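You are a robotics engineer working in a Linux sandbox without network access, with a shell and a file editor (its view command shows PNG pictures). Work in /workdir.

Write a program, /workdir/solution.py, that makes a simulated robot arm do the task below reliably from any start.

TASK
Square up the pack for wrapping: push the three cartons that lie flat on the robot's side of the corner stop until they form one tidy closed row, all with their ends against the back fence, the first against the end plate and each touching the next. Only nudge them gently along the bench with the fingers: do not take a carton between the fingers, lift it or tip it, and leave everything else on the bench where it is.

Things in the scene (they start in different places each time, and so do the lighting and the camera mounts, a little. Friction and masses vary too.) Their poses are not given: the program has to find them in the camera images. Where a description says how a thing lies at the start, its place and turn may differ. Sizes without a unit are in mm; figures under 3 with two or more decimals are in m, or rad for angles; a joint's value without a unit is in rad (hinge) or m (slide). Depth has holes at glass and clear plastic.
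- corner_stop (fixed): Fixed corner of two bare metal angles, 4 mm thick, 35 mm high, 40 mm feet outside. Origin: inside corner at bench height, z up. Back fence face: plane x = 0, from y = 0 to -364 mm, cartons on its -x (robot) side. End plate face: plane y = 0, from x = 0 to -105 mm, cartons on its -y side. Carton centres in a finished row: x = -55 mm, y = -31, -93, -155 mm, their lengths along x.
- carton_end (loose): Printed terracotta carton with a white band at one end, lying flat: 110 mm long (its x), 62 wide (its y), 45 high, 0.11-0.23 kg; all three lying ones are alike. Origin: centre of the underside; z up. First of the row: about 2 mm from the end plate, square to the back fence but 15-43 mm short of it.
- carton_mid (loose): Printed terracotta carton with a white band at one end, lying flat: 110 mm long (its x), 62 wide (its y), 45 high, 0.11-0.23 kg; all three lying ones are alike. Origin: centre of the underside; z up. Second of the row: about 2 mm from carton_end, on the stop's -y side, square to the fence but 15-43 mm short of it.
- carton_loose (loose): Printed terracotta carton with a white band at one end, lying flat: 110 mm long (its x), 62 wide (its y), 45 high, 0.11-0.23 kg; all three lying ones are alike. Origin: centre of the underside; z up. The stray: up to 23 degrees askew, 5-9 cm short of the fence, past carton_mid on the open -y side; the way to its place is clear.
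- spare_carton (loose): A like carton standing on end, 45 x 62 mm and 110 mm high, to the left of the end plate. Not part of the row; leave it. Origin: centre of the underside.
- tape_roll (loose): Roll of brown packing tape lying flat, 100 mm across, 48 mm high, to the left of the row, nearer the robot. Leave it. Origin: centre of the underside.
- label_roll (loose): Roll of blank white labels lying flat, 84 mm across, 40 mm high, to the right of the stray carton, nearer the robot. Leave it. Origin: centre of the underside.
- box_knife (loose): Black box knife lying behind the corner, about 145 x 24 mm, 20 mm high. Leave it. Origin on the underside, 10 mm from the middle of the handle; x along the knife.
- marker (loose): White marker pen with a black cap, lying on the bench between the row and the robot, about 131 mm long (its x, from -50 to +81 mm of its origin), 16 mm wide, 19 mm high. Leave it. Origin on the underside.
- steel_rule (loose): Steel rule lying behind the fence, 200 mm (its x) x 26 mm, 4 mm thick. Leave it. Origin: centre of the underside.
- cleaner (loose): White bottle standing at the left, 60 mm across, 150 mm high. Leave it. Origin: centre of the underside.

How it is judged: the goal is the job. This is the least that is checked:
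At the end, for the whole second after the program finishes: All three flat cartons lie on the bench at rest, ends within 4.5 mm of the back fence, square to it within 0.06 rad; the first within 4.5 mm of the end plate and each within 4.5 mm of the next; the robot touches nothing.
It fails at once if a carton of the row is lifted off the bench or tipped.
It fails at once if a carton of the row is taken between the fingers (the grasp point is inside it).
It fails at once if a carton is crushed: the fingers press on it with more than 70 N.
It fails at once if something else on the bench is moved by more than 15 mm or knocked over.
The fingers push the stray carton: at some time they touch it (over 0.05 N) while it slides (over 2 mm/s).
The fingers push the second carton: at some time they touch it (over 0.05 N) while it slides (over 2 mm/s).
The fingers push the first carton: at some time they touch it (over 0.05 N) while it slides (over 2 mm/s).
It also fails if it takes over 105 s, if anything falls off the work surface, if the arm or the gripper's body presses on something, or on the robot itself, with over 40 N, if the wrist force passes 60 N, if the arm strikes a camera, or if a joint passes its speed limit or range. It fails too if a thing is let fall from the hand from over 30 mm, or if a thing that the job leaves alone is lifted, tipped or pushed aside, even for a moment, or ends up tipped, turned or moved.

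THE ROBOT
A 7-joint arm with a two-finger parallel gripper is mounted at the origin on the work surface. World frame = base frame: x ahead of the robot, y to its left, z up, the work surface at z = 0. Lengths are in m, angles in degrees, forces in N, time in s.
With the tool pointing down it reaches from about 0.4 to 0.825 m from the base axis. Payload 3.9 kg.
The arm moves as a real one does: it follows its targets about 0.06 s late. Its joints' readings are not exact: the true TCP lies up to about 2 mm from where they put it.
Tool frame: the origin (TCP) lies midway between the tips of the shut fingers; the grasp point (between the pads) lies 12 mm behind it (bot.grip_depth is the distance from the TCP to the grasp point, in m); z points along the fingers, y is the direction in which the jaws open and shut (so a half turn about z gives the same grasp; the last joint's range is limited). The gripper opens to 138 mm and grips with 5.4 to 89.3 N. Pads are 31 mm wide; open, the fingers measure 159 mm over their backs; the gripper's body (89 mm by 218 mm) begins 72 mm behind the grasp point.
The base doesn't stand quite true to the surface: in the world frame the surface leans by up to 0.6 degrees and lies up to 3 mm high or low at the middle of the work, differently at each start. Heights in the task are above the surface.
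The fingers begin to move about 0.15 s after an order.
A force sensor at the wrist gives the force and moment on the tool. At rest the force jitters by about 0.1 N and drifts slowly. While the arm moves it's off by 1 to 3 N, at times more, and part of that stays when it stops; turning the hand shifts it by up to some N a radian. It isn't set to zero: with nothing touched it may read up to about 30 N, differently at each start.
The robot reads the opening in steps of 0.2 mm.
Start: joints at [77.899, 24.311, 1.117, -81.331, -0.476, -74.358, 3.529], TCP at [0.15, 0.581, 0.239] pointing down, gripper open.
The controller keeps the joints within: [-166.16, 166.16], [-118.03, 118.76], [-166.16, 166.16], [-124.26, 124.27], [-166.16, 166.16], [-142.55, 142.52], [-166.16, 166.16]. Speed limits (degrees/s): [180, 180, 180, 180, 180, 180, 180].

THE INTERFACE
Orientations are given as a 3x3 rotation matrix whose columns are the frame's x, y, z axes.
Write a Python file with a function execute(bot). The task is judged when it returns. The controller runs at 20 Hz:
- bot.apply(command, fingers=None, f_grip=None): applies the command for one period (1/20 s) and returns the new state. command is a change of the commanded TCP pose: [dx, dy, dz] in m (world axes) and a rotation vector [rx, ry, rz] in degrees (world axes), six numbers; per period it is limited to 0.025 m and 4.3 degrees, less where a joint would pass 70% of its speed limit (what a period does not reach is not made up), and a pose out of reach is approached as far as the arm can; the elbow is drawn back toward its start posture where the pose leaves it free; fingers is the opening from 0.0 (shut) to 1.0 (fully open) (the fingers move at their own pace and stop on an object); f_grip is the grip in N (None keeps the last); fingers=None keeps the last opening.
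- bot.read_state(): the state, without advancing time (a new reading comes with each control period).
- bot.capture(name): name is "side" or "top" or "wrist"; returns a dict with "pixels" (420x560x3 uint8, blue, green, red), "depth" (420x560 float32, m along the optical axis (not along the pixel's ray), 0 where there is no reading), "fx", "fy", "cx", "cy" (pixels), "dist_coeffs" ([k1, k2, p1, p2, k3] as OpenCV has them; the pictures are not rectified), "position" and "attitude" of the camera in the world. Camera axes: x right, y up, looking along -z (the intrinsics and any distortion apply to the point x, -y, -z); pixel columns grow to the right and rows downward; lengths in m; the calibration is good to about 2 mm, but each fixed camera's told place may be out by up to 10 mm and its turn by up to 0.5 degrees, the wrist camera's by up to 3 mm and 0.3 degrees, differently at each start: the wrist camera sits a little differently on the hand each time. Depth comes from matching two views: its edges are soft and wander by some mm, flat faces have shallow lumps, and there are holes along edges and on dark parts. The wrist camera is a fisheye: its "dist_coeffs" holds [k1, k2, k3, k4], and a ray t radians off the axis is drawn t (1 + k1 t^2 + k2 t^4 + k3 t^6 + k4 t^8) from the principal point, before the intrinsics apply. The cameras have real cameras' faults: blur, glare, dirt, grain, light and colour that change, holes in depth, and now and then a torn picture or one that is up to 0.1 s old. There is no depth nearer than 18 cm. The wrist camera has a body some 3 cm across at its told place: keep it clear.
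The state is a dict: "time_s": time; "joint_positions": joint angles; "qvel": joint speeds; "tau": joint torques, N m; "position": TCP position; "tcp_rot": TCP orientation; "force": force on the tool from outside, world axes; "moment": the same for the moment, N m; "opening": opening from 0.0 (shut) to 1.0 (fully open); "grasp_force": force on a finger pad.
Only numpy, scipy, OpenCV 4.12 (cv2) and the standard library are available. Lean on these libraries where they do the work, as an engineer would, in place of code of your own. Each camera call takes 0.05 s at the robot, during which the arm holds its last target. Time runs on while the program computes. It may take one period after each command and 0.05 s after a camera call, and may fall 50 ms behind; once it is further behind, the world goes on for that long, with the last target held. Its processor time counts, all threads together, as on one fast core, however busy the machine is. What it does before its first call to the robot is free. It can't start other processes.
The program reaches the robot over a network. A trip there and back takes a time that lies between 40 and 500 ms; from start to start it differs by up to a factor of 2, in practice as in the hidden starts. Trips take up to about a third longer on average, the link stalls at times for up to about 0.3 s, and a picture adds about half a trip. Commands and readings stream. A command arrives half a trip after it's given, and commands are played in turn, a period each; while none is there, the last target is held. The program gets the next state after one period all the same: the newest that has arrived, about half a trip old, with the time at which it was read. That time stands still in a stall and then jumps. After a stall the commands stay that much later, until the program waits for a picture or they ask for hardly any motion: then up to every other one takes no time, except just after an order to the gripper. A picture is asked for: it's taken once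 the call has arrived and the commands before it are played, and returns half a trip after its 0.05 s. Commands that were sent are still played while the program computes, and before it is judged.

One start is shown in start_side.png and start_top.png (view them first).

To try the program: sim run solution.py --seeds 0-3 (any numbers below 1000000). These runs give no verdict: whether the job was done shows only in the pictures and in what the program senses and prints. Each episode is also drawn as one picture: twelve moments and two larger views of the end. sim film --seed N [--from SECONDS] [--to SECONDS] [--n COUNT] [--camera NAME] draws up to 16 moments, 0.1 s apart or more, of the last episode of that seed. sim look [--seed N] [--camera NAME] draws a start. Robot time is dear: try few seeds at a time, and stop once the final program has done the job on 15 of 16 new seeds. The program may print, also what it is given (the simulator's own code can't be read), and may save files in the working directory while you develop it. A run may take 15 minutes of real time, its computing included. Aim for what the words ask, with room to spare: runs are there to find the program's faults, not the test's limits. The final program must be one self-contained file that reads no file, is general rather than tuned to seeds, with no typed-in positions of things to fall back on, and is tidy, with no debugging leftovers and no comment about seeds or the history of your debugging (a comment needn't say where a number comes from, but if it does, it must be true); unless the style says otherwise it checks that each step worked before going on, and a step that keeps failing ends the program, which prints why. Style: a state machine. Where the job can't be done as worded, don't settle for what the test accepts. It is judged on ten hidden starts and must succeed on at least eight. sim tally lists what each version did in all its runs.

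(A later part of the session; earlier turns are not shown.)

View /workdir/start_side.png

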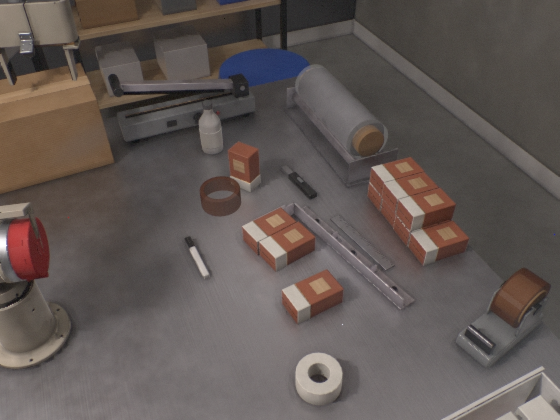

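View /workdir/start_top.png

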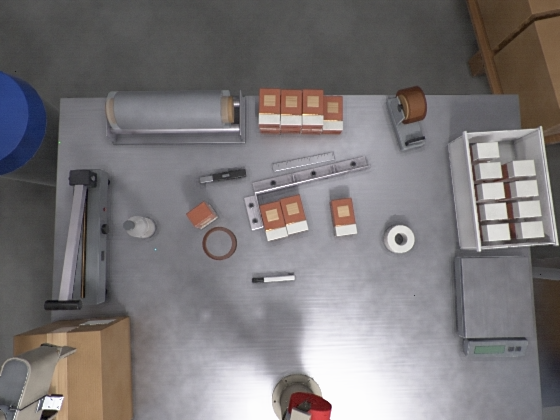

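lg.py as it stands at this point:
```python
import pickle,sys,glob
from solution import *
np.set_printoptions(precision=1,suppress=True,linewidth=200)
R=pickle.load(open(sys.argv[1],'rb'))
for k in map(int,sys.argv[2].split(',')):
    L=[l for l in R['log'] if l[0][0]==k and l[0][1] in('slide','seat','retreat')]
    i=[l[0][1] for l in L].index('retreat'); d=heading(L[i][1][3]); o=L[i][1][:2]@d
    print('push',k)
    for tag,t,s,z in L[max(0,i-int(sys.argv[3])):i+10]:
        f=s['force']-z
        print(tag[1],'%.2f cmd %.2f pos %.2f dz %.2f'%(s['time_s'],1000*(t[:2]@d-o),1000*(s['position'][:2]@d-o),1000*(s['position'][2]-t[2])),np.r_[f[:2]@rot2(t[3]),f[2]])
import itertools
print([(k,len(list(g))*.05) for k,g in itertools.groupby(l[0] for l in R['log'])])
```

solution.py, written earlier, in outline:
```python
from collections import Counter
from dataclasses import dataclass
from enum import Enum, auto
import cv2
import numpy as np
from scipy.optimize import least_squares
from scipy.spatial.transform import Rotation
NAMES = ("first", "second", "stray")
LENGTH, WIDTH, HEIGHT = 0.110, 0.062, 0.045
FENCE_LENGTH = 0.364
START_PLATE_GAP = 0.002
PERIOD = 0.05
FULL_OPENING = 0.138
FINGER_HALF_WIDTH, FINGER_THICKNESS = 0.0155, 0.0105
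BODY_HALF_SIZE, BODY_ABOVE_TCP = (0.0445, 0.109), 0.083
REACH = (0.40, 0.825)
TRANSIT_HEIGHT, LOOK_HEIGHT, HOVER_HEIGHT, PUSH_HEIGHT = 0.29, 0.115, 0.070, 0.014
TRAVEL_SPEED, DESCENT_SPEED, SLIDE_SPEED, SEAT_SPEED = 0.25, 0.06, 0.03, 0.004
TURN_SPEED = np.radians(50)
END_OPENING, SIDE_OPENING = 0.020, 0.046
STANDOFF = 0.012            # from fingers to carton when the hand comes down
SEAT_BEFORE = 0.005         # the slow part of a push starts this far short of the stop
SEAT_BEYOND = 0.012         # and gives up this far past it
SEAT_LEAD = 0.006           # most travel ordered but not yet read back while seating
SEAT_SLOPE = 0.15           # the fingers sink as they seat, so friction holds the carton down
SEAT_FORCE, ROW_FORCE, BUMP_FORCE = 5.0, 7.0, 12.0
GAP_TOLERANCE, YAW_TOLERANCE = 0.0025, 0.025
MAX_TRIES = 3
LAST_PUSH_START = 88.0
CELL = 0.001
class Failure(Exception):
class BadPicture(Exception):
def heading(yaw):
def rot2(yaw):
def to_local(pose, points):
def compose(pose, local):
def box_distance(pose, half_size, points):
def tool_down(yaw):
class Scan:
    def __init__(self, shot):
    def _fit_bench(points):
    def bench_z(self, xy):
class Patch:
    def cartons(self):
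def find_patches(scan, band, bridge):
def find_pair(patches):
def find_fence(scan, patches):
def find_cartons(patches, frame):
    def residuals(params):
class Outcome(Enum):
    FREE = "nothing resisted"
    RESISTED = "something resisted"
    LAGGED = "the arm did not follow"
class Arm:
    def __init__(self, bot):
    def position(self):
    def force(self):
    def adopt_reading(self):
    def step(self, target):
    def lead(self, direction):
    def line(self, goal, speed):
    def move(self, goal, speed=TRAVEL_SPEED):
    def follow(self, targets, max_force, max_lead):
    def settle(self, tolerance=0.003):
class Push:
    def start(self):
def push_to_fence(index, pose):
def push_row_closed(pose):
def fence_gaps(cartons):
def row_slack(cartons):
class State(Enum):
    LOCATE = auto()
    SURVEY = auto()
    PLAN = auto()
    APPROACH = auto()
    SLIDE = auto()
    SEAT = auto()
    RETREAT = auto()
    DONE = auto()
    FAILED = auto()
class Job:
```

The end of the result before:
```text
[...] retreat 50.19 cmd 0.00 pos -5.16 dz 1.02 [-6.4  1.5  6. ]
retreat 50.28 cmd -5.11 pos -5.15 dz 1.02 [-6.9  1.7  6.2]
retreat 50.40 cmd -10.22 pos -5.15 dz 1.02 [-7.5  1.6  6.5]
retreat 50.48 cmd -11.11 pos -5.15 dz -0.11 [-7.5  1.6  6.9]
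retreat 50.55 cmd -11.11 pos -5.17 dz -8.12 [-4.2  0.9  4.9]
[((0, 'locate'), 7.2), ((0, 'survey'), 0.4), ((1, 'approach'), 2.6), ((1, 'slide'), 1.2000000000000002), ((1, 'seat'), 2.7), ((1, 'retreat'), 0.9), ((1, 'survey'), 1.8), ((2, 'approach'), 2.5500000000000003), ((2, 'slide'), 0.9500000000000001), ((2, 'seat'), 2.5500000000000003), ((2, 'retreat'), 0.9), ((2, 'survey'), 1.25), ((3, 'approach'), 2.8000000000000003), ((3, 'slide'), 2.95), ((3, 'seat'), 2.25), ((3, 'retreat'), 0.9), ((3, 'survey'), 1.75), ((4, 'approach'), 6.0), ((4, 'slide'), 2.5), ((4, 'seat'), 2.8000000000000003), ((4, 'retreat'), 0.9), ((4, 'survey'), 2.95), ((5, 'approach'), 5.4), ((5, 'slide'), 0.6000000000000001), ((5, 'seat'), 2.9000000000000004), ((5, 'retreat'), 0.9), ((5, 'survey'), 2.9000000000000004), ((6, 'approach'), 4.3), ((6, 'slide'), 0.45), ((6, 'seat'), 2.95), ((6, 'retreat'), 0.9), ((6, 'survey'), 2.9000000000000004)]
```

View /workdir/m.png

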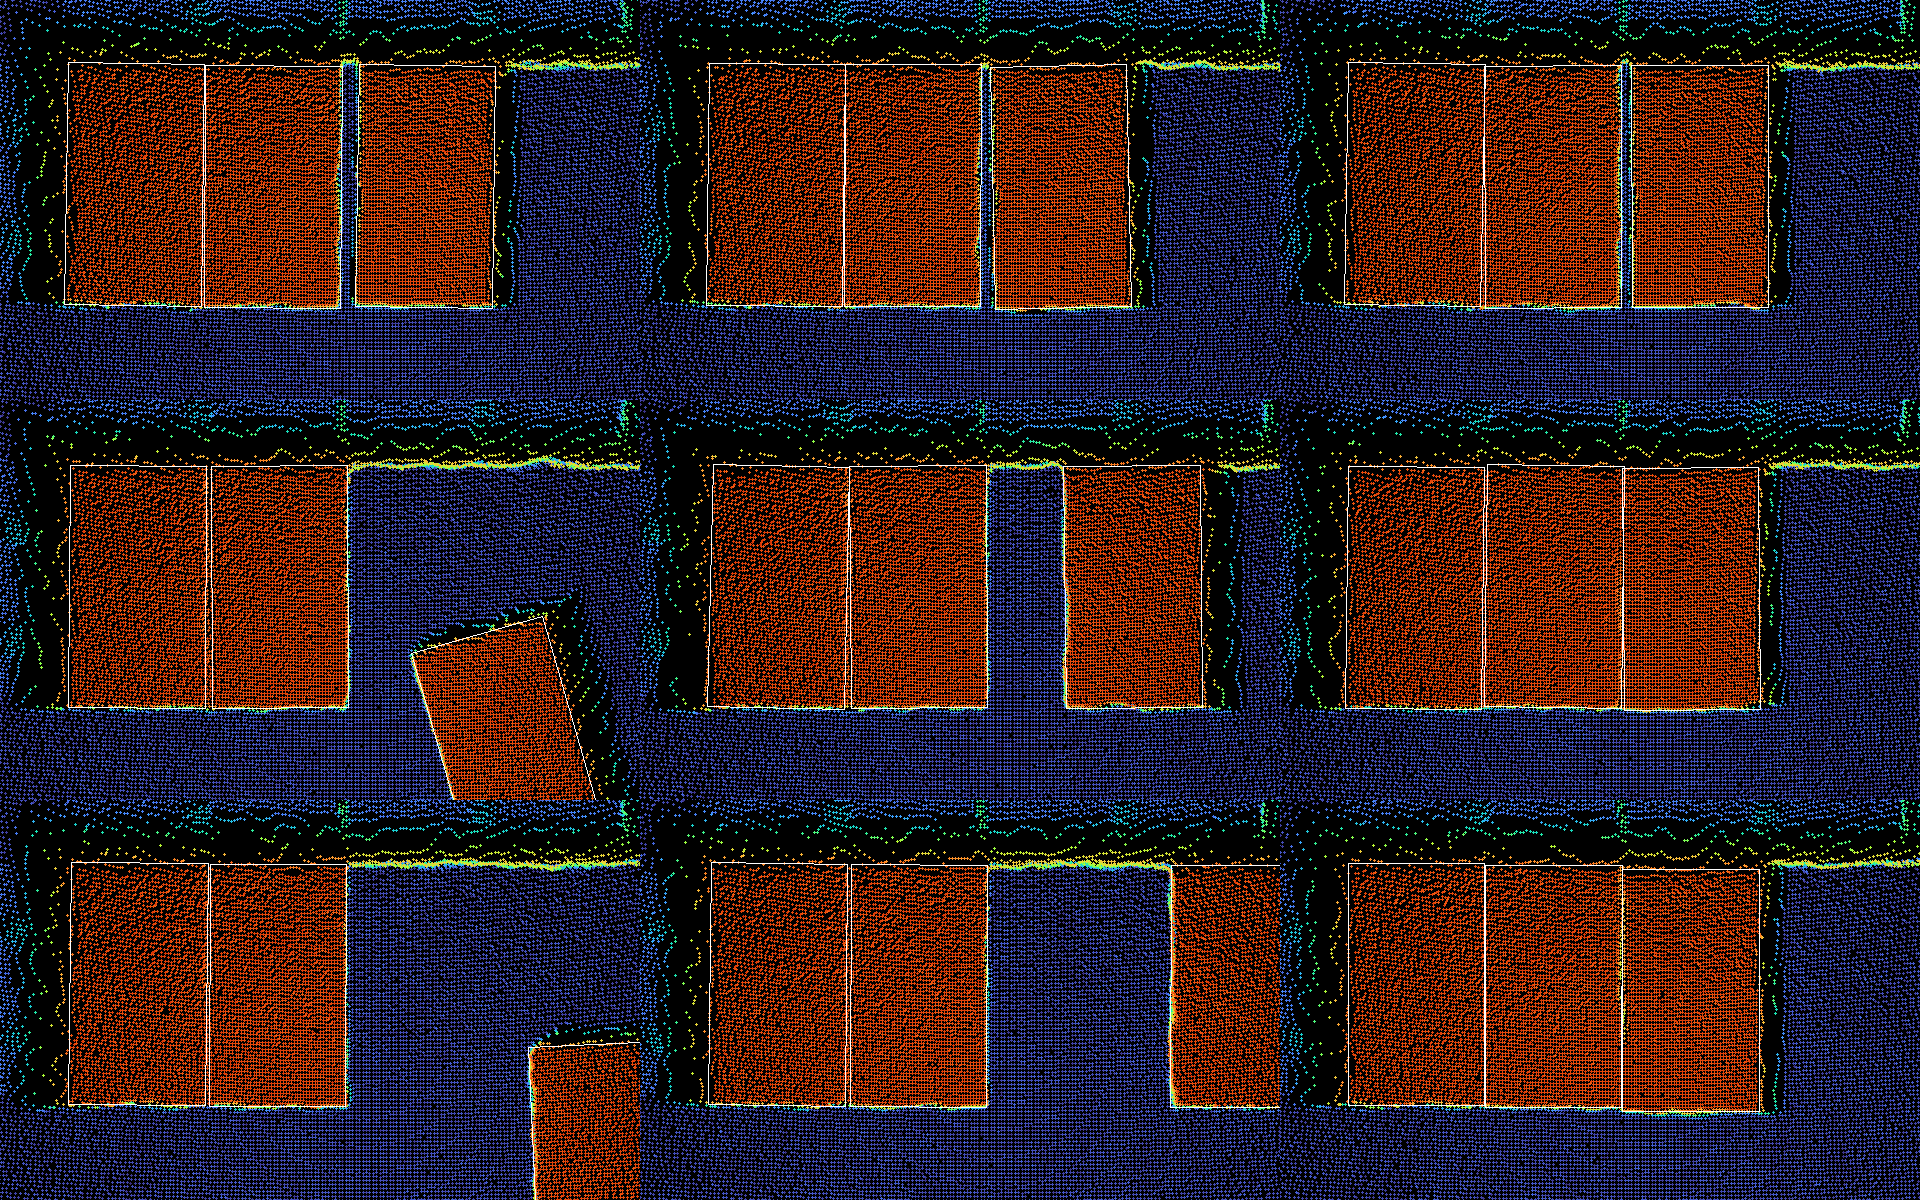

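```bash
cd /workdir; cat > lg2.py <<'E'
import pickle,sys
from solution import *
np.set_printoptions(precision=1,suppress=True,linewidth=200)
R=pickle.load(open(sys.argv[1],'rb'))
for k in map(int,sys.argv[2].split(',')):
    L=[l for l in R['log'] if l[0][0]==k]
    i=[l[0][1] for l in L].index('retreat'); print('push',k)
    for tag,t,s,z in L[i:i+30]:
        f=s['force']-z; r=s['tcp_rot']
        print(tag[1],'%.2f'%s['time_s'],1000*np.r_[to_local(R['corner'],t[:2]),t[2]],1000*np.r_[to_local(R['corner'],s['position'][:2]),s['position'][2]],'yaw %.1f'%np.degrees(np.arctan2(r[1,0],r[0,0])-R['corner'][2]),np.degrees(r[:2,2]),np.r_[f[:2]@rot2(R['corner'][2]),f[2]],'op %.1f g %.1f'%(s['opening']*138,s['grasp_force']))
E
python3 lg2.py data/run_1799213814523.pkl 4,5;python3 lg2.py data/run_1799213795929.pkl 4; sim film --seed 4 --from 49.9 --to 51.0 --n 12 --camera wrist
```

```text
push 4
retreat 50.19 [ -55.  -198.    15.8] [ -55.3 -203.1   16.8] yaw 89.8 [ 0.  -0.3] [-1.5 -6.4  6. ] op 45.9 g 3.3
retreat 50.24 [ -55.  -200.2   15.8] [ -55.3 -203.1   16.8] yaw 89.8 [ 0.  -0.3] [-1.3 -6.8  6.1] op 45.9 g 3.5
retreat 50.28 [ -55.  -203.1   15.8] [ -55.3 -203.1   16.8] yaw 89.8 [ 0.  -0.3] [-1.7 -6.9  6.2] op 45.9 g 3.6
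retreat 50.33 [ -55.  -206.    15.8] [ -55.3 -203.1   16.8] yaw 89.8 [ 0.  -0.3] [-1.5 -7.3  6.3] op 45.9 g 3.7
retreat 50.40 [ -55.  -208.2   15.8] [ -55.3 -203.1   16.8] yaw 89.8 [ 0.  -0.3] [-1.6 -7.5  6.5] op 45.9 g 3.8
retreat 50.45 [ -55.  -209.1   15.8] [ -55.3 -203.1   16.8] yaw 89.8 [ 0.  -0.3] [-1.6 -7.8  6.7] op 45.9 g 4.0
retreat 50.48 [ -55.  -209.1   16.9] [ -55.3 -203.1   16.8] yaw 89.8 [ 0.  -0.3] [-1.6 -7.5  6.9] op 45.9 g 3.8
retreat 50.52 [ -55.  -209.1   20. ] [ -55.3 -203.2   16.8] yaw 89.8 [ 0.  -0.3] [-1.8 -6.3  7. ] op 45.9 g 3.2
retreat 50.55 [ -55.  -209.1   24.8] [ -55.3 -203.2   16.6] yaw 89.8 [ 0.  -0.2] [-0.9 -4.2  4.9] op 45.9 g 2.1
retreat 50.58 [ -55.  -209.1   30.7] [ -55.2 -203.1   16.2] yaw 89.8 [ 0.  -0.1] [ 0.2 -2.5  3.6] op 45.9 g 1.3
retreat 50.63 [ -55.  -209.1   37.4] [ -55.2 -203.2   15.5] yaw 89.9 [0. 0.] [ 0.2 -2.1  2.2] op 45.9 g 1.1
retreat 50.75 [ -55.  -209.1   44.5] [ -55.  -203.3   14.6] yaw 90.2 [0.  0.3] [ 0.1 -2.5  2.2] op 45.9 g 1.1
retreat 50.75 [ -55.  -209.1   51.6] [ -55.  -203.3   14.6] yaw 90.2 [0.  0.3] [ 0.1 -2.5  2.2] op 45.9 g 1.1
retreat 50.77 [ -55.  -209.1   58.3] [ -55.  -203.3   14.6] yaw 90.2 [0.  0.3] [ 0.1 -2.3  1.9] op 45.9 g 1.1
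retreat 50.83 [ -55.  -209.1   64.2] [ -55.  -203.3   14.6] yaw 90.2 [0.  0.4] [-0.1 -2.4  1.7] op 45.9 g 1.2
retreat 50.94 [ -55.  -209.1   68.9] [ -57.8 -203.4   19.6] yaw 90.3 [-0.6  0.3] [ 0.4 -2.9 -4.5] op 45.9 g 2.2
retreat 50.99 [ -55.  -209.1   72.1] [ -57.5 -204.2   26.9] yaw 90.3 [-0.5  0.3] [ 0.8 -2.8 -2.8] op 45.9 g 1.4
retreat 51.04 [ -55.  -209.1   73.2] [ -56.6 -205.1   35.5] yaw 90.3 [-0.4  0.2] [ 0.9 -3.8 -1.3] op 45.9 g 1.6
survey 51.09 [ -55.3 -208.9   73.3] [ -55.9 -206.1   44.2] yaw 90.2 [-0.3  0.2] [ 0.1 -3.3 -0.9] op 45.9 g 1.5
survey 51.14 [ -56.3 -208.4   73.6] [ -55.5 -206.4   52.6] yaw 90.2 [-0.2  0.2] [ 0.1 -3.1  0.6] op 45.9 g 0.0
survey 51.18 [ -57.8 -207.5   74. ] [ -55.1 -204.    58.8] yaw 90.0 [-0.1  0.5] [ 0.3 -2.9  1.1] op 45.9 g 0.0
survey 51.23 [ -59.8 -206.3   74.7] [ -54.7 -202.    65. ] yaw 90.7 [-0.   0.6] [0.2 1.5 0.7] op 45.9 g 0.0
survey 51.31 [ -62.4 -204.8   75.5] [ -54.  -199.9   71.5] yaw 90.6 [0.1 0.5] [0.3 0.9 1.2] op 45.9 g 0.0
survey 51.36 [ -65.5 -203.    76.4] [ -53.8 -198.8   73.3] yaw 90.7 [0.1 0.4] [0.3 0.7 1.4] op 45.9 g 0.0
survey 51.36 [ -69.  -201.    77.5] [ -53.8 -198.8   73.3] yaw 90.7 [0.1 0.4] [0.3 0.7 1.4] op 45.9 g 0.0
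survey 51.38 [ -72.9 -198.7   78.7] [ -53.8 -198.5   73.5] yaw 90.7 [0.1 0.4] [0.3 3.  1.2] op 45.9 g 0.0
survey 51.42 [ -77.1 -196.2   80. ] [ -54.3 -200.3   73.5] yaw 90.3 [0.1 0.3] [ 0.6  1.1 -0.6] op 45.9 g 0.0
survey 51.55 [ -81.8 -193.6   81.4] [ -54.8 -208.5   76.9] yaw 87.4 [ 0.4 -0. ] [2.2 0.3 0.1] op 33.1 g 0.0
survey 51.61 [ -86.7 -190.7   83. ] [ -57.8 -211.8   78.3] yaw 85.2 [ 0.4 -0.2] [ 0.7 -2.4  0.1] op 23.8 g 0.0
survey 51.66 [ -91.8 -187.7   84.6] [ -61.7 -211.4   79.2] yaw 83.3 [ 0.3 -0.2] [-0.5 -1.   0.4] op 21.3 g 0.0
push 5
retreat 63.40 [ -55.  -198.    15.8] [ -55.7 -203.1   16.3] yaw 89.9 [-0.1 -0.4] [-2.8 -7.8  0.4] op 45.9 g 3.9
retreat 63.46 [ -55.  -200.2   15.8] [ -55.7 -203.1   16.3] yaw 89.9 [-0.1 -0.4] [-2.6 -7.9  0.6] op 45.9 g 4.0
retreat 63.51 [ -55.  -203.1   15.8] [ -55.7 -203.1   16.3] yaw 89.9 [-0.1 -0.4] [-2.8 -8.3  0.4] op 45.9 g 4.1
retreat 63.56 [ -55.  -206.    15.8] [ -55.7 -203.1   16.3] yaw 89.9 [-0.1 -0.4] [-2.6 -8.4  0.9] op 45.9 g 4.1
retreat 63.61 [ -55.  -208.2   15.8] [ -55.7 -203.1   16.3] yaw 89.9 [-0.1 -0.5] [-2.8 -8.2  0.9] op 45.9 g 4.1
retreat 63.66 [ -55.  -209.1   15.8] [ -55.7 -203.1   16.3] yaw 89.9 [-0.1 -0.5] [-2.7 -8.2  0.7] op 45.9 g 4.1
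retreat 63.71 [ -55.  -209.1   16.9] [ -55.7 -203.1   16.3] yaw 89.8 [-0.1 -0.4] [-2.9 -8.4  0.8] op 45.9 g 4.2
retreat 63.77 [ -55.  -209.1   20. ] [ -55.7 -203.2   16.3] yaw 89.9 [-0.1 -0.4] [-2.7 -7.6  0.3] op 45.9 g 3.8
retreat 63.82 [ -55.  -209.1   24.8] [ -55.6 -203.3   16.2] yaw 90.1 [-0.1 -0.3] [-3.8 -3.5  1.4] op 45.9 g 1.7
retreat 63.86 [ -55.  -209.1   30.7] [ -55.2 -203.2   16.1] yaw 90.0 [-0. -0.] [-2.9 -2.7  1.3] op 45.9 g 1.4
retreat 63.91 [ -55.  -209.1   37.4] [ -54.5 -203.3   15.9] yaw 90.0 [0.1 0.2] [-1.3 -2.1  0.1] op 45.9 g 0.0
retreat 63.96 [ -55.  -209.1   44.5] [ -53.7 -203.2   15.9] yaw 90.2 [0.1 0.3] [-1.4 -3.1  1. ] op 45.9 g 1.3
retreat 64.01 [ -55.  -209.1   51.6] [ -53.7 -203.3   15.8] yaw 90.2 [0.1 0.4] [-1.9 -1.7  0.4] op 45.9 g 0.3
retreat 64.06 [ -55.  -209.1   58.3] [ -53.5 -203.2   15.9] yaw 90.2 [0.1 0.4] [-0.3 -3.3 -2.1] op 45.9 g 1.5
retreat 64.11 [ -55.  -209.1   64.2] [ -54.1 -203.2   16.8] yaw 90.2 [-0.1  0.4] [-0.1 -3.  -3.1] op 45.9 g 1.4
retreat 64.16 [ -55.  -209.1   68.9] [ -54.5 -203.6   20. ] yaw 90.2 [-0.2  0.3] [-0.1 -3.5 -4.2] op 45.9 g 1.7
retreat 64.21 [ -55.  -209.1   72.1] [ -54.2 -204.9   26.3] yaw 90.4 [-0.2  0.2] [ 0.  -2.8 -3.3] op 45.9 g 1.6
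retreat 64.25 [ -55.  -209.1   73.2] [ -54.1 -206.6   33. ] yaw 90.4 [-0.2 -0. ] [-0.9 -3.7 -2.8] op 45.9 g 2.0
survey 64.30 [ -55.3 -208.9   73.3] [ -54.2 -208.6   41.5] yaw 90.3 [-0.1 -0.1] [-0.9 -2.6 -1.3] op 45.9 g 0.7
survey 64.35 [ -56.3 -208.4   73.6] [ -54.1 -207.2   49.9] yaw 90.2 [0.  0.2] [ 0.4  3.4 -0.4] op 45.9 g 0.0
survey 64.39 [ -57.8 -207.5   74. ] [ -54.2 -205.3   56.2] yaw 90.5 [-0.   0.3] [ 0.3 -2.5  0.4] op 45.9 g 0.3
survey 64.44 [ -59.8 -206.3   74.7] [ -53.9 -201.9   62.6] yaw 90.8 [-0.   0.4] [ 0.9 -1.3  0.1] op 45.9 g 0.0
survey 64.50 [ -62.4 -204.8   75.5] [ -53.5 -199.    68.9] yaw 91.0 [0.1 0.4] [0.3 0.4 0.7] op 45.9 g 0.0
survey 64.55 [ -65.5 -203.    76.4] [ -53.2 -196.6   72.3] yaw 91.2 [0.1 0.5] [0.1 3.8 1.4] op 45.9 g 0.0
survey 64.61 [ -69.  -201.    77.5] [ -53.1 -199.    73.7] yaw 90.9 [0.2 0.3] [0.3 0.9 0.5] op 45.9 g 0.0
survey 64.67 [ -72.9 -198.7   78.7] [ -53.7 -202.9   73.8] yaw 90.1 [0.2 0.2] [-0.4  0.2 -0.7] op 45.9 g 0.0
survey 64.72 [ -77.1 -196.2   80. ] [ -54.  -206.5   74.7] yaw 89.1 [0.2 0.1] [-0.2  0.1 -0.4] op 44.9 g 0.0
survey 64.75 [ -81.8 -193.6   81.4] [ -54.1 -208.9   75.9] yaw 88.2 [ 0.3 -0. ] [0.1 0.1 0.3] op 40.0 g 0.0
survey 64.80 [ -86.7 -190.7   83. ] [ -54.2 -212.3   77.4] yaw 86.6 [ 0.7 -0.1] [ 2.3 -2.7 -0.1] op 29.3 g 0.0
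survey 64.85 [ -91.8 -187.7   84.6] [ -57.2 -212.7   78.5] yaw 84.9 [ 0.6 -0.2] [ 0.  -1.2 -0.1] op 23.2 g 0.0
push 4
retreat 50.80 [ -55.  -199.    14.5] [ -55.9 -204.    16.1] yaw 89.6 [ 0.  -0.3] [-0.7 -7.5  3.3] op 45.9 g 3.8
retreat 50.85 [ -55.  -201.2   14.5] [ -55.9 -204.    16.1] yaw 89.6 [ 0.  -0.3] [-0.5 -7.7  3.5] op 45.9 g 3.7
retreat 50.91 [ -55.  -204.1   14.5] [ -55.9 -204.    16.1] yaw 89.6 [ 0.  -0.3] [-0.4 -7.7  3.7] op 45.9 g 3.7
retreat 50.96 [ -55.  -207.    14.5] [ -55.9 -204.    16.1] yaw 89.6 [ 0.  -0.3] [-0.7 -7.8  3.5] op 45.9 g 3.8
retreat 50.98 [ -55.  -209.2   14.5] [ -55.9 -204.    16.1] yaw 89.6 [ 0.  -0.3] [-0.6 -7.5  3.5] op 45.9 g 3.7
retreat 50.98 [ -55.  -210.1   14.5] [ -55.9 -204.    16.1] yaw 89.6 [ 0.  -0.3] [-0.6 -7.5  3.5] op 45.9 g 3.7
retreat 51.03 [ -55.  -210.1   15.6] [ -55.9 -204.    16.1] yaw 89.6 [ 0.  -0.3] [-0.1 -7.5  3.8] op 45.9 g 3.7
retreat 51.08 [ -55.  -210.1   18.7] [ -55.9 -204.    16.1] yaw 89.6 [ 0.  -0.3] [-0.4 -7.4  4.1] op 45.9 g 3.7
retreat 51.21 [ -55.  -210.1   23.4] [ -55.8 -204.    15.7] yaw 89.7 [ 0.  -0.1] [-0.4 -3.   3.5] op 45.9 g 1.4
retreat 51.26 [ -55.  -210.1   29.3] [ -55.6 -204.1   15. ] yaw 90.0 [0. 0.] [-0.  -3.   2.9] op 45.9 g 1.4
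retreat 51.30 [ -55.  -210.1   36. ] [ -55.5 -204.1   14.4] yaw 90.1 [0.  0.1] [-0.1 -2.9  2.6] op 45.9 g 1.4
retreat 51.35 [ -55.  -210.1   43. ] [ -55.3 -204.2   13.8] yaw 90.3 [-0.   0.2] [-0.1 -2.7  2.1] op 45.9 g 1.2
retreat 51.41 [ -55.  -210.1   50.1] [ -55.3 -204.2   13.6] yaw 90.4 [-0.   0.3] [ 0.  -2.7  1. ] op 45.9 g 1.3
retreat 51.46 [ -55.  -210.1   56.8] [ -55.3 -204.2   13.6] yaw 90.4 [-0.   0.3] [ 1.8 -2.8 -0.2] op 45.9 g 1.3
retreat 51.51 [ -55.  -210.1   62.7] [ -56.8 -204.2   14.5] yaw 90.4 [-0.3  0.3] [ 1.9 -3.4 -3.9] op 45.9 g 1.7
retreat 51.54 [ -55.  -210.1   67.4] [ -58.4 -204.3   16.7] yaw 90.3 [-0.6  0.3] [ 0.2 -3.3 -4.6] op 45.9 g 1.8
retreat 51.59 [ -55.  -210.1   70.5] [ -59.1 -205.    22.5] yaw 90.3 [-0.7  0.3] [-0.1 -4.3 -4. ] op 45.9 g 2.2
retreat 51.65 [ -55.  -210.1   71.6] [ -58.5 -207.    31.8] yaw 90.1 [-0.6  0.2] [-0.  -3.8 -2.2] op 45.9 g 1.8
survey 51.70 [ -55.3 -209.9   71.7] [ -58.1 -208.1   40.4] yaw 90.0 [-0.5  0.2] [-0.2 -3.1 -0. ] op 45.9 g 0.0
survey 51.76 [ -56.3 -209.3   72. ] [ -56.5 -205.2   49.8] yaw 90.1 [-0.3  0.5] [-0.4 -2.9  1.3] op 45.9 g 0.2
survey 51.81 [ -57.9 -208.4   72.5] [ -55.  -202.7   57. ] yaw 90.5 [-0.1  0.5] [ 0.6 -1.8  0.5] op 45.9 g 0.0
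survey 51.86 [ -60.1 -207.1   73.2] [ -54.3 -200.4   63.4] yaw 90.8 [-0.   0.5] [-0.1 -0.4  1.2] op 45.9 g 0.0
survey 51.91 [ -62.8 -205.6   74. ] [ -53.6 -198.6   68.2] yaw 91.0 [0.1 0.5] [0.8 4.3 1.4] op 45.9 g 0.0
survey 51.95 [ -66.1 -203.7   75. ] [ -53.5 -201.    70.7] yaw 90.8 [0.1 0.4] [0.3 0.5 1.6] op 45.9 g 0.0
survey 52.00 [ -69.7 -201.6   76.1] [ -54.1 -204.2   71.9] yaw 90.5 [0.1 0.2] [ 0.3 -0.5  1.7] op 45.9 g 0.0
survey 52.02 [ -73.9 -199.2   77.3] [ -54.6 -205.4   71.9] yaw 90.3 [0.1 0.2] [ 0.2 -0.3  1.1] op 45.9 g 0.0
survey 52.08 [ -78.3 -196.6   78.7] [ -55.2 -207.6   72.2] yaw 89.5 [0.  0.1] [ 0.2  0.2 -0.6] op 45.9 g 0.0
survey 52.12 [ -83.2 -193.8   80.2] [ -55.3 -210.    73.6] yaw 88.5 [0.2 0. ] [ 0.   0.1 -0.1] op 43.0 g 0.0
survey 52.21 [ -88.3 -190.9   81.7] [ -57.4 -212.7   76.3] yaw 86.0 [ 0.3 -0.1] [ 1.  -2.7 -0. ] op 26.5 g 0.0
survey 52.26 [ -93.7 -187.7   83.4] [ -60.7 -211.1   77.1] yaw 84.2 [ 0.3 -0.1] [ 0.1 -1.2 -0.2] op 22.3 g 0.0
picture: /workdir/pics/part_0_4.png
```

View /workdir/pics/part_0_4.png

```bash
cd /workdir; python3 lg2.py data/run_1799213814523.pkl 1 | head -24; python3 lg.py data/run_1799213795929.pkl 3,4 140 | awk 'NR%4==1' | cut -c1-100
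```

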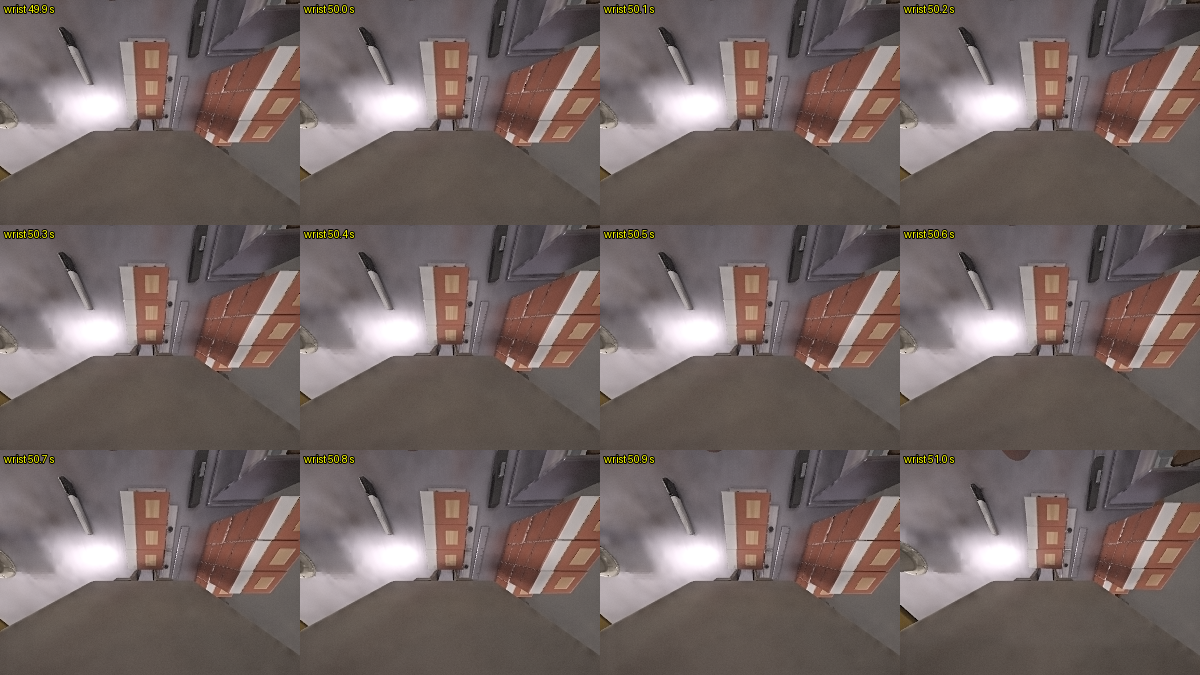

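```text
push 1
retreat 15.86 [-121.4  -32.6   16.2] [-123.2  -32.5   16.4] yaw -0.0 [-0.2 -0. ] [-5.9 -0.4  6.6] op 20.0 g 2.8
retreat 15.91 [-123.6  -32.6   16.2] [-123.2  -32.5   16.4] yaw -0.0 [-0.2 -0. ] [-6.4 -0.2  7. ] op 20.0 g 3.1
retreat 15.96 [-126.5  -32.6   16.2] [-123.3  -32.5   16.4] yaw -0.0 [-0.2 -0. ] [-6.8 -0.1  7.7] op 20.0 g 3.3
retreat 15.98 [-129.4  -32.6   16.2] [-123.3  -32.5   16.4] yaw -0.0 [-0.3 -0. ] [-7.  -0.1  8. ] op 20.0 g 3.4
retreat 15.98 [-131.6  -32.6   16.2] [-123.3  -32.5   16.4] yaw -0.0 [-0.3 -0. ] [-7.  -0.1  8. ] op 20.0 g 3.4
retreat 16.10 [-132.5  -32.6   16.2] [-123.3  -32.5   16.4] yaw 0.0 [-0.3 -0. ] [-8.4 -0.3  9.4] op 20.0 g 4.0
retreat 16.13 [-132.5  -32.6   17.3] [-123.3  -32.5   16.4] yaw -0.0 [-0.3 -0. ] [-8.3 -0.1  9.9] op 20.0 g 4.1
retreat 16.18 [-132.5  -32.6   20.5] [-123.3  -32.5   16.3] yaw -0.0 [-0.3 -0. ] [-7.9 -0.1  8.5] op 20.0 g 3.9
retreat 16.24 [-132.5  -32.6   25.2] [-123.3  -32.5   16.3] yaw -0.0 [-0.3 -0. ] [-7.3 -0.7  8.6] op 20.0 g 3.7
retreat 16.29 [-132.5  -32.6   31.1] [-123.2  -32.    15.3] yaw -0.0 [-0.1 -0. ] [-2.  -1.   1.6] op 20.0 g 0.7
retreat 16.34 [-132.5  -32.6   37.9] [-123.3  -31.5   14.1] yaw -0.0 [0.3 0.1] [-0.1 -0.1 -1. ] op 20.0 g 0.1
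retreat 16.39 [-132.5  -32.6   45. ] [-124.7  -31.3   14.1] yaw 0.0 [0.4 0.1] [0.  0.3 0.6] op 20.0 g 0.0
retreat 16.46 [-132.5  -32.6   52.1] [-129.2  -31.6   14.3] yaw 0.1 [0. 0.] [-0.4 -0.  -0.7] op 20.0 g 0.0
retreat 16.51 [-132.5  -32.6   58.8] [-131.6  -31.6   15.6] yaw 0.1 [-0.2 -0. ] [-1.1 -0.  -2. ] op 20.0 g 0.0
retreat 16.56 [-132.5  -32.6   64.8] [-131.5  -31.2   19.1] yaw 0.1 [-0.1  0. ] [-0.2 -0.5 -0.8] op 20.0 g 0.0
retreat 16.61 [-132.5  -32.6   69.5] [-131.3  -30.9   23.9] yaw 0.1 [0.1 0.1] [ 2.5 -0.4 -1.5] op 20.0 g 0.0
retreat 16.65 [-132.5  -32.6   72.6] [-133.5  -31.4   28.7] yaw 0.1 [-0.1  0.1] [ 0.9  0.2 -0.9] op 20.0 g 0.0
retreat 16.70 [-132.5  -32.6   73.8] [-137.5  -32.7   35.4] yaw 0.0 [-0.6 -0.1] [ 0.3 -0.  -1. ] op 20.0 g 0.0
survey 16.77 [-133.1  -33.4   74.2] [-137.7  -33.2   45.4] yaw 0.0 [-0.6 -0.1] [ 0.6  0.  -0.4] op 20.0 g 0.0
survey 16.82 [-134.9  -35.6   75.3] [-136.   -32.8   52.9] yaw 0.0 [-0.3 -0. ] [-0.4  0.1  0.9] op 20.0 g 0.0
survey 16.86 [-137.8  -39.2   77.1] [-134.8  -32.4   58.7] yaw 0.0 [-0.1  0. ] [0.2 0.5 0.5] op 20.0 g 0.0
survey 16.91 [-141.5  -43.9   79.5] [-133.7  -32.1   64.9] yaw 0.1 [0.  0.1] [-0.  0.  1.] op 20.0 g 0.0
survey 16.95 [-146.   -49.5   82.3] [-133.2  -32.    69. ] yaw 0.1 [0.1 0.1] [-0.   0.6  1.3] op 20.0 g 0.0
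push 3
slide 30.66 cmd -89.49 pos -95.41 dz 0.01 [-0.1  0.2  0.1]
slide 30.91 cmd -83.52 pos -95.96 dz -0.87 [ 0.3 -0.2 -0.1]
slide 31.12 cmd -82.04 pos -88.93 dz -0.43 [-0.  -0.1  0.4]
slide 31.32 cmd -76.09 pos -84.40 dz 0.04 [-0.3 -0.2  0.1]
slide 31.47 cmd -71.62 pos -83.37 dz 0.02 [-0.2  0.2 -0.2]
slide 31.72 cmd -65.67 pos -74.41 dz 0.03 [-0.5 -0.2 -0.2]
slide 31.92 cmd -59.71 pos -69.98 dz 0.06 [-1.5  0.2  0.6]
slide 32.12 cmd -53.75 pos -63.25 dz 0.12 [-0.7 -0.1  0.3]
slide 32.33 cmd -47.79 pos -56.96 dz 0.13 [-0.9  0.2  0. ]
slide 32.48 cmd -41.83 pos -53.92 dz 0.10 [-1.4  0.5  0.8]
slide 32.65 cmd -37.36 pos -48.48 dz 0.15 [-0.8  0.3  0.6]
slide 32.92 cmd -31.39 pos -41.15 dz 0.19 [-0.4 -0.2 -0.4]
slide 33.12 cmd -25.43 pos -35.73 dz 0.10 [-1.  -0.2 -0.2]
slide 33.33 cmd -19.46 pos -29.81 dz 0.11 [-0.5 -0.2 -0.2]
slide 33.44 cmd -14.98 pos -26.34 dz 0.11 [-0.4  0.  -0.4]
slide 33.71 cmd -9.00 pos -18.13 dz 0.12 [-0.5  0.2 -0.2]
seat 33.92 cmd -7.51 pos -14.04 dz 0.26 [-1.6  0.2  0.7]
seat 34.12 cmd -7.11 pos -8.14 dz 0.22 [-1.   0.   0.6]
seat 34.25 cmd -6.31 pos -6.83 dz 0.29 [-0.2 -0.1  0.2]
seat 34.52 cmd -5.51 pos -6.85 dz 0.05 [-0.1 -0.2  0.2]
seat 34.71 cmd -4.71 pos -6.86 dz -0.05 [-0.6 -0.   0.4]
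seat 34.92 cmd -3.91 pos -6.19 dz 0.03 [-0.4 -0.1 -0.4]
seat 35.12 cmd -3.11 pos -4.88 dz 0.32 [-0.5 -0.2 -0.4]
seat 35.32 cmd -2.31 pos -3.88 dz 0.53 [-0.7 -0.1 -0.4]
seat 35.52 cmd -1.51 pos -2.82 dz 0.73 [-0.6 -0.1 -0.4]
seat 35.70 cmd -0.71 pos -2.01 dz 0.93 [-0.6 -0.2 -0.6]
seat 35.92 cmd 0.09 pos -2.02 dz 0.82 [-2.6  0.2  2.4]
seat 36.12 cmd 0.89 pos -2.03 dz 0.47 [-5.1  0.4  4.9]
retreat 36.33 cmd -8.00 pos -2.04 dz 0.27 [-6.9  0.7  7.2]
retreat 36.52 cmd -11.11 pos -2.07 dz -4.12 [-7.5  1.   7.7]
slide 43.81 cmd -99.08 pos -101.91 dz 0.07 [ 0.3 -0.1  0.3]
slide 44.00 cmd -93.17 pos -101.78 dz -0.29 [ 0.  -0.   0.3]
slide 44.18 cmd -88.74 pos -101.68 dz -0.56 [ 0.2 -0.2 -0. ]
slide 44.41 cmd -85.79 pos -97.62 dz -0.45 [-0.5 -0.1  0.4]
slide 44.61 cmd -79.88 pos -89.79 dz -1.20 [-0.6 -0.4  1.2]
slide 44.78 cmd -73.97 pos -87.18 dz -1.82 [ 0.1 -0.2 -0.1]
slide 45.00 cmd -73.97 pos -85.61 dz -1.78 [-0.8 -0.1 -0.3]
slide 45.20 cmd -69.54 pos -80.12 dz -0.48 [-0.7 -0.3 -0.3]
slide 45.41 cmd -63.63 pos -70.74 dz -0.01 [-0.5  0.3  0.2]
slide 45.61 cmd -57.73 pos -69.39 dz 0.13 [-0.4 -0.4  0.2]
slide 45.81 cmd -54.77 pos -66.64 dz 0.21 [-0.6 -0.1  0.1]
slide 46.00 cmd -50.34 pos -61.18 dz 0.20 [-0.5 -0.1  0.7]
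slide 46.19 cmd -44.43 pos -55.46 dz 0.17 [-0.3 -0.   0.8]
slide 46.37 cmd -41.48 pos -53.86 dz 0.11 [-0.6 -0.2  0.4]
slide 46.58 cmd -38.53 pos -50.84 dz 0.10 [-0.7 -0.6 -0. ]
slide 46.80 cmd -34.10 pos -43.97 dz 0.12 [-0.2 -0.1  0.2]
slide 46.99 cmd -28.19 pos -36.30 dz 0.11 [-0.7  0.4  0.4]
slide 47.17 cmd -22.28 pos -35.69 dz 0.10 [-0.3 -1.   0.1]
slide 47.34 cmd -20.80 pos -33.20 dz -0.01 [-0.5 -0.5  0.2]
slide 47.59 cmd -16.37 pos -26.11 dz 0.08 [-0.4 -0.5 -0.5]
slide 47.79 cmd -10.46 pos -20.05 dz 0.10 [ 1.6 -0.2 -0.1]
seat 48.01 cmd -7.51 pos -19.68 dz 0.13 [-0.8 -0.4  0.3]
seat 48.21 cmd -7.51 pos -17.27 dz 0.17 [-0.5 -0.   0.1]
seat 48.39 cmd -7.31 pos -9.62 dz 0.26 [-0.5  0.3  0.2]
seat 48.58 cmd -6.51 pos -5.40 dz 0.45 [-1.3 -0.  -0.4]
seat 48.75 cmd -5.71 pos -5.39 dz 0.53 [-0.8 -0.4 -0. ]
seat 48.99 cmd -4.91 pos -5.42 dz 0.72 [-0.5 -0.4 -0.1]
seat 49.20 cmd -4.11 pos -5.40 dz 0.87 [-1.  -0.4 -0.5]
seat 49.38 cmd -3.31 pos -5.40 dz 0.99 [-0.7 -0.3 -0.1]
seat 49.59 cmd -2.51 pos -5.39 dz 1.11 [-0.7 -0.  -0.3]
seat 49.80 cmd -1.71 pos -5.43 dz 1.24 [-1.7 -0.1 -0.4]
seat 49.99 cmd -0.91 pos -5.23 dz 1.53 [-3.2  0.  -0.8]
seat 50.21 cmd -0.11 pos -5.04 dz 1.64 [-4.   0.3 -0.1]
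seat 50.41 cmd 0.69 pos -5.04 dz 1.73 [-4.2  0.  -0.7]
seat 50.57 cmd 0.89 pos -5.05 dz 1.75 [-3.9 -0.2 -0.2]
retreat 50.80 cmd 0.00 pos -4.99 dz 1.65 [-7.5  0.7  3.3]
retreat 50.98 cmd -10.22 pos -4.99 dz 1.65 [-7.5  0.6  3.5]
retreat 51.21 cmd -11.11 pos -5.04 dz -7.68 [-3.   0.4  3.5]
```

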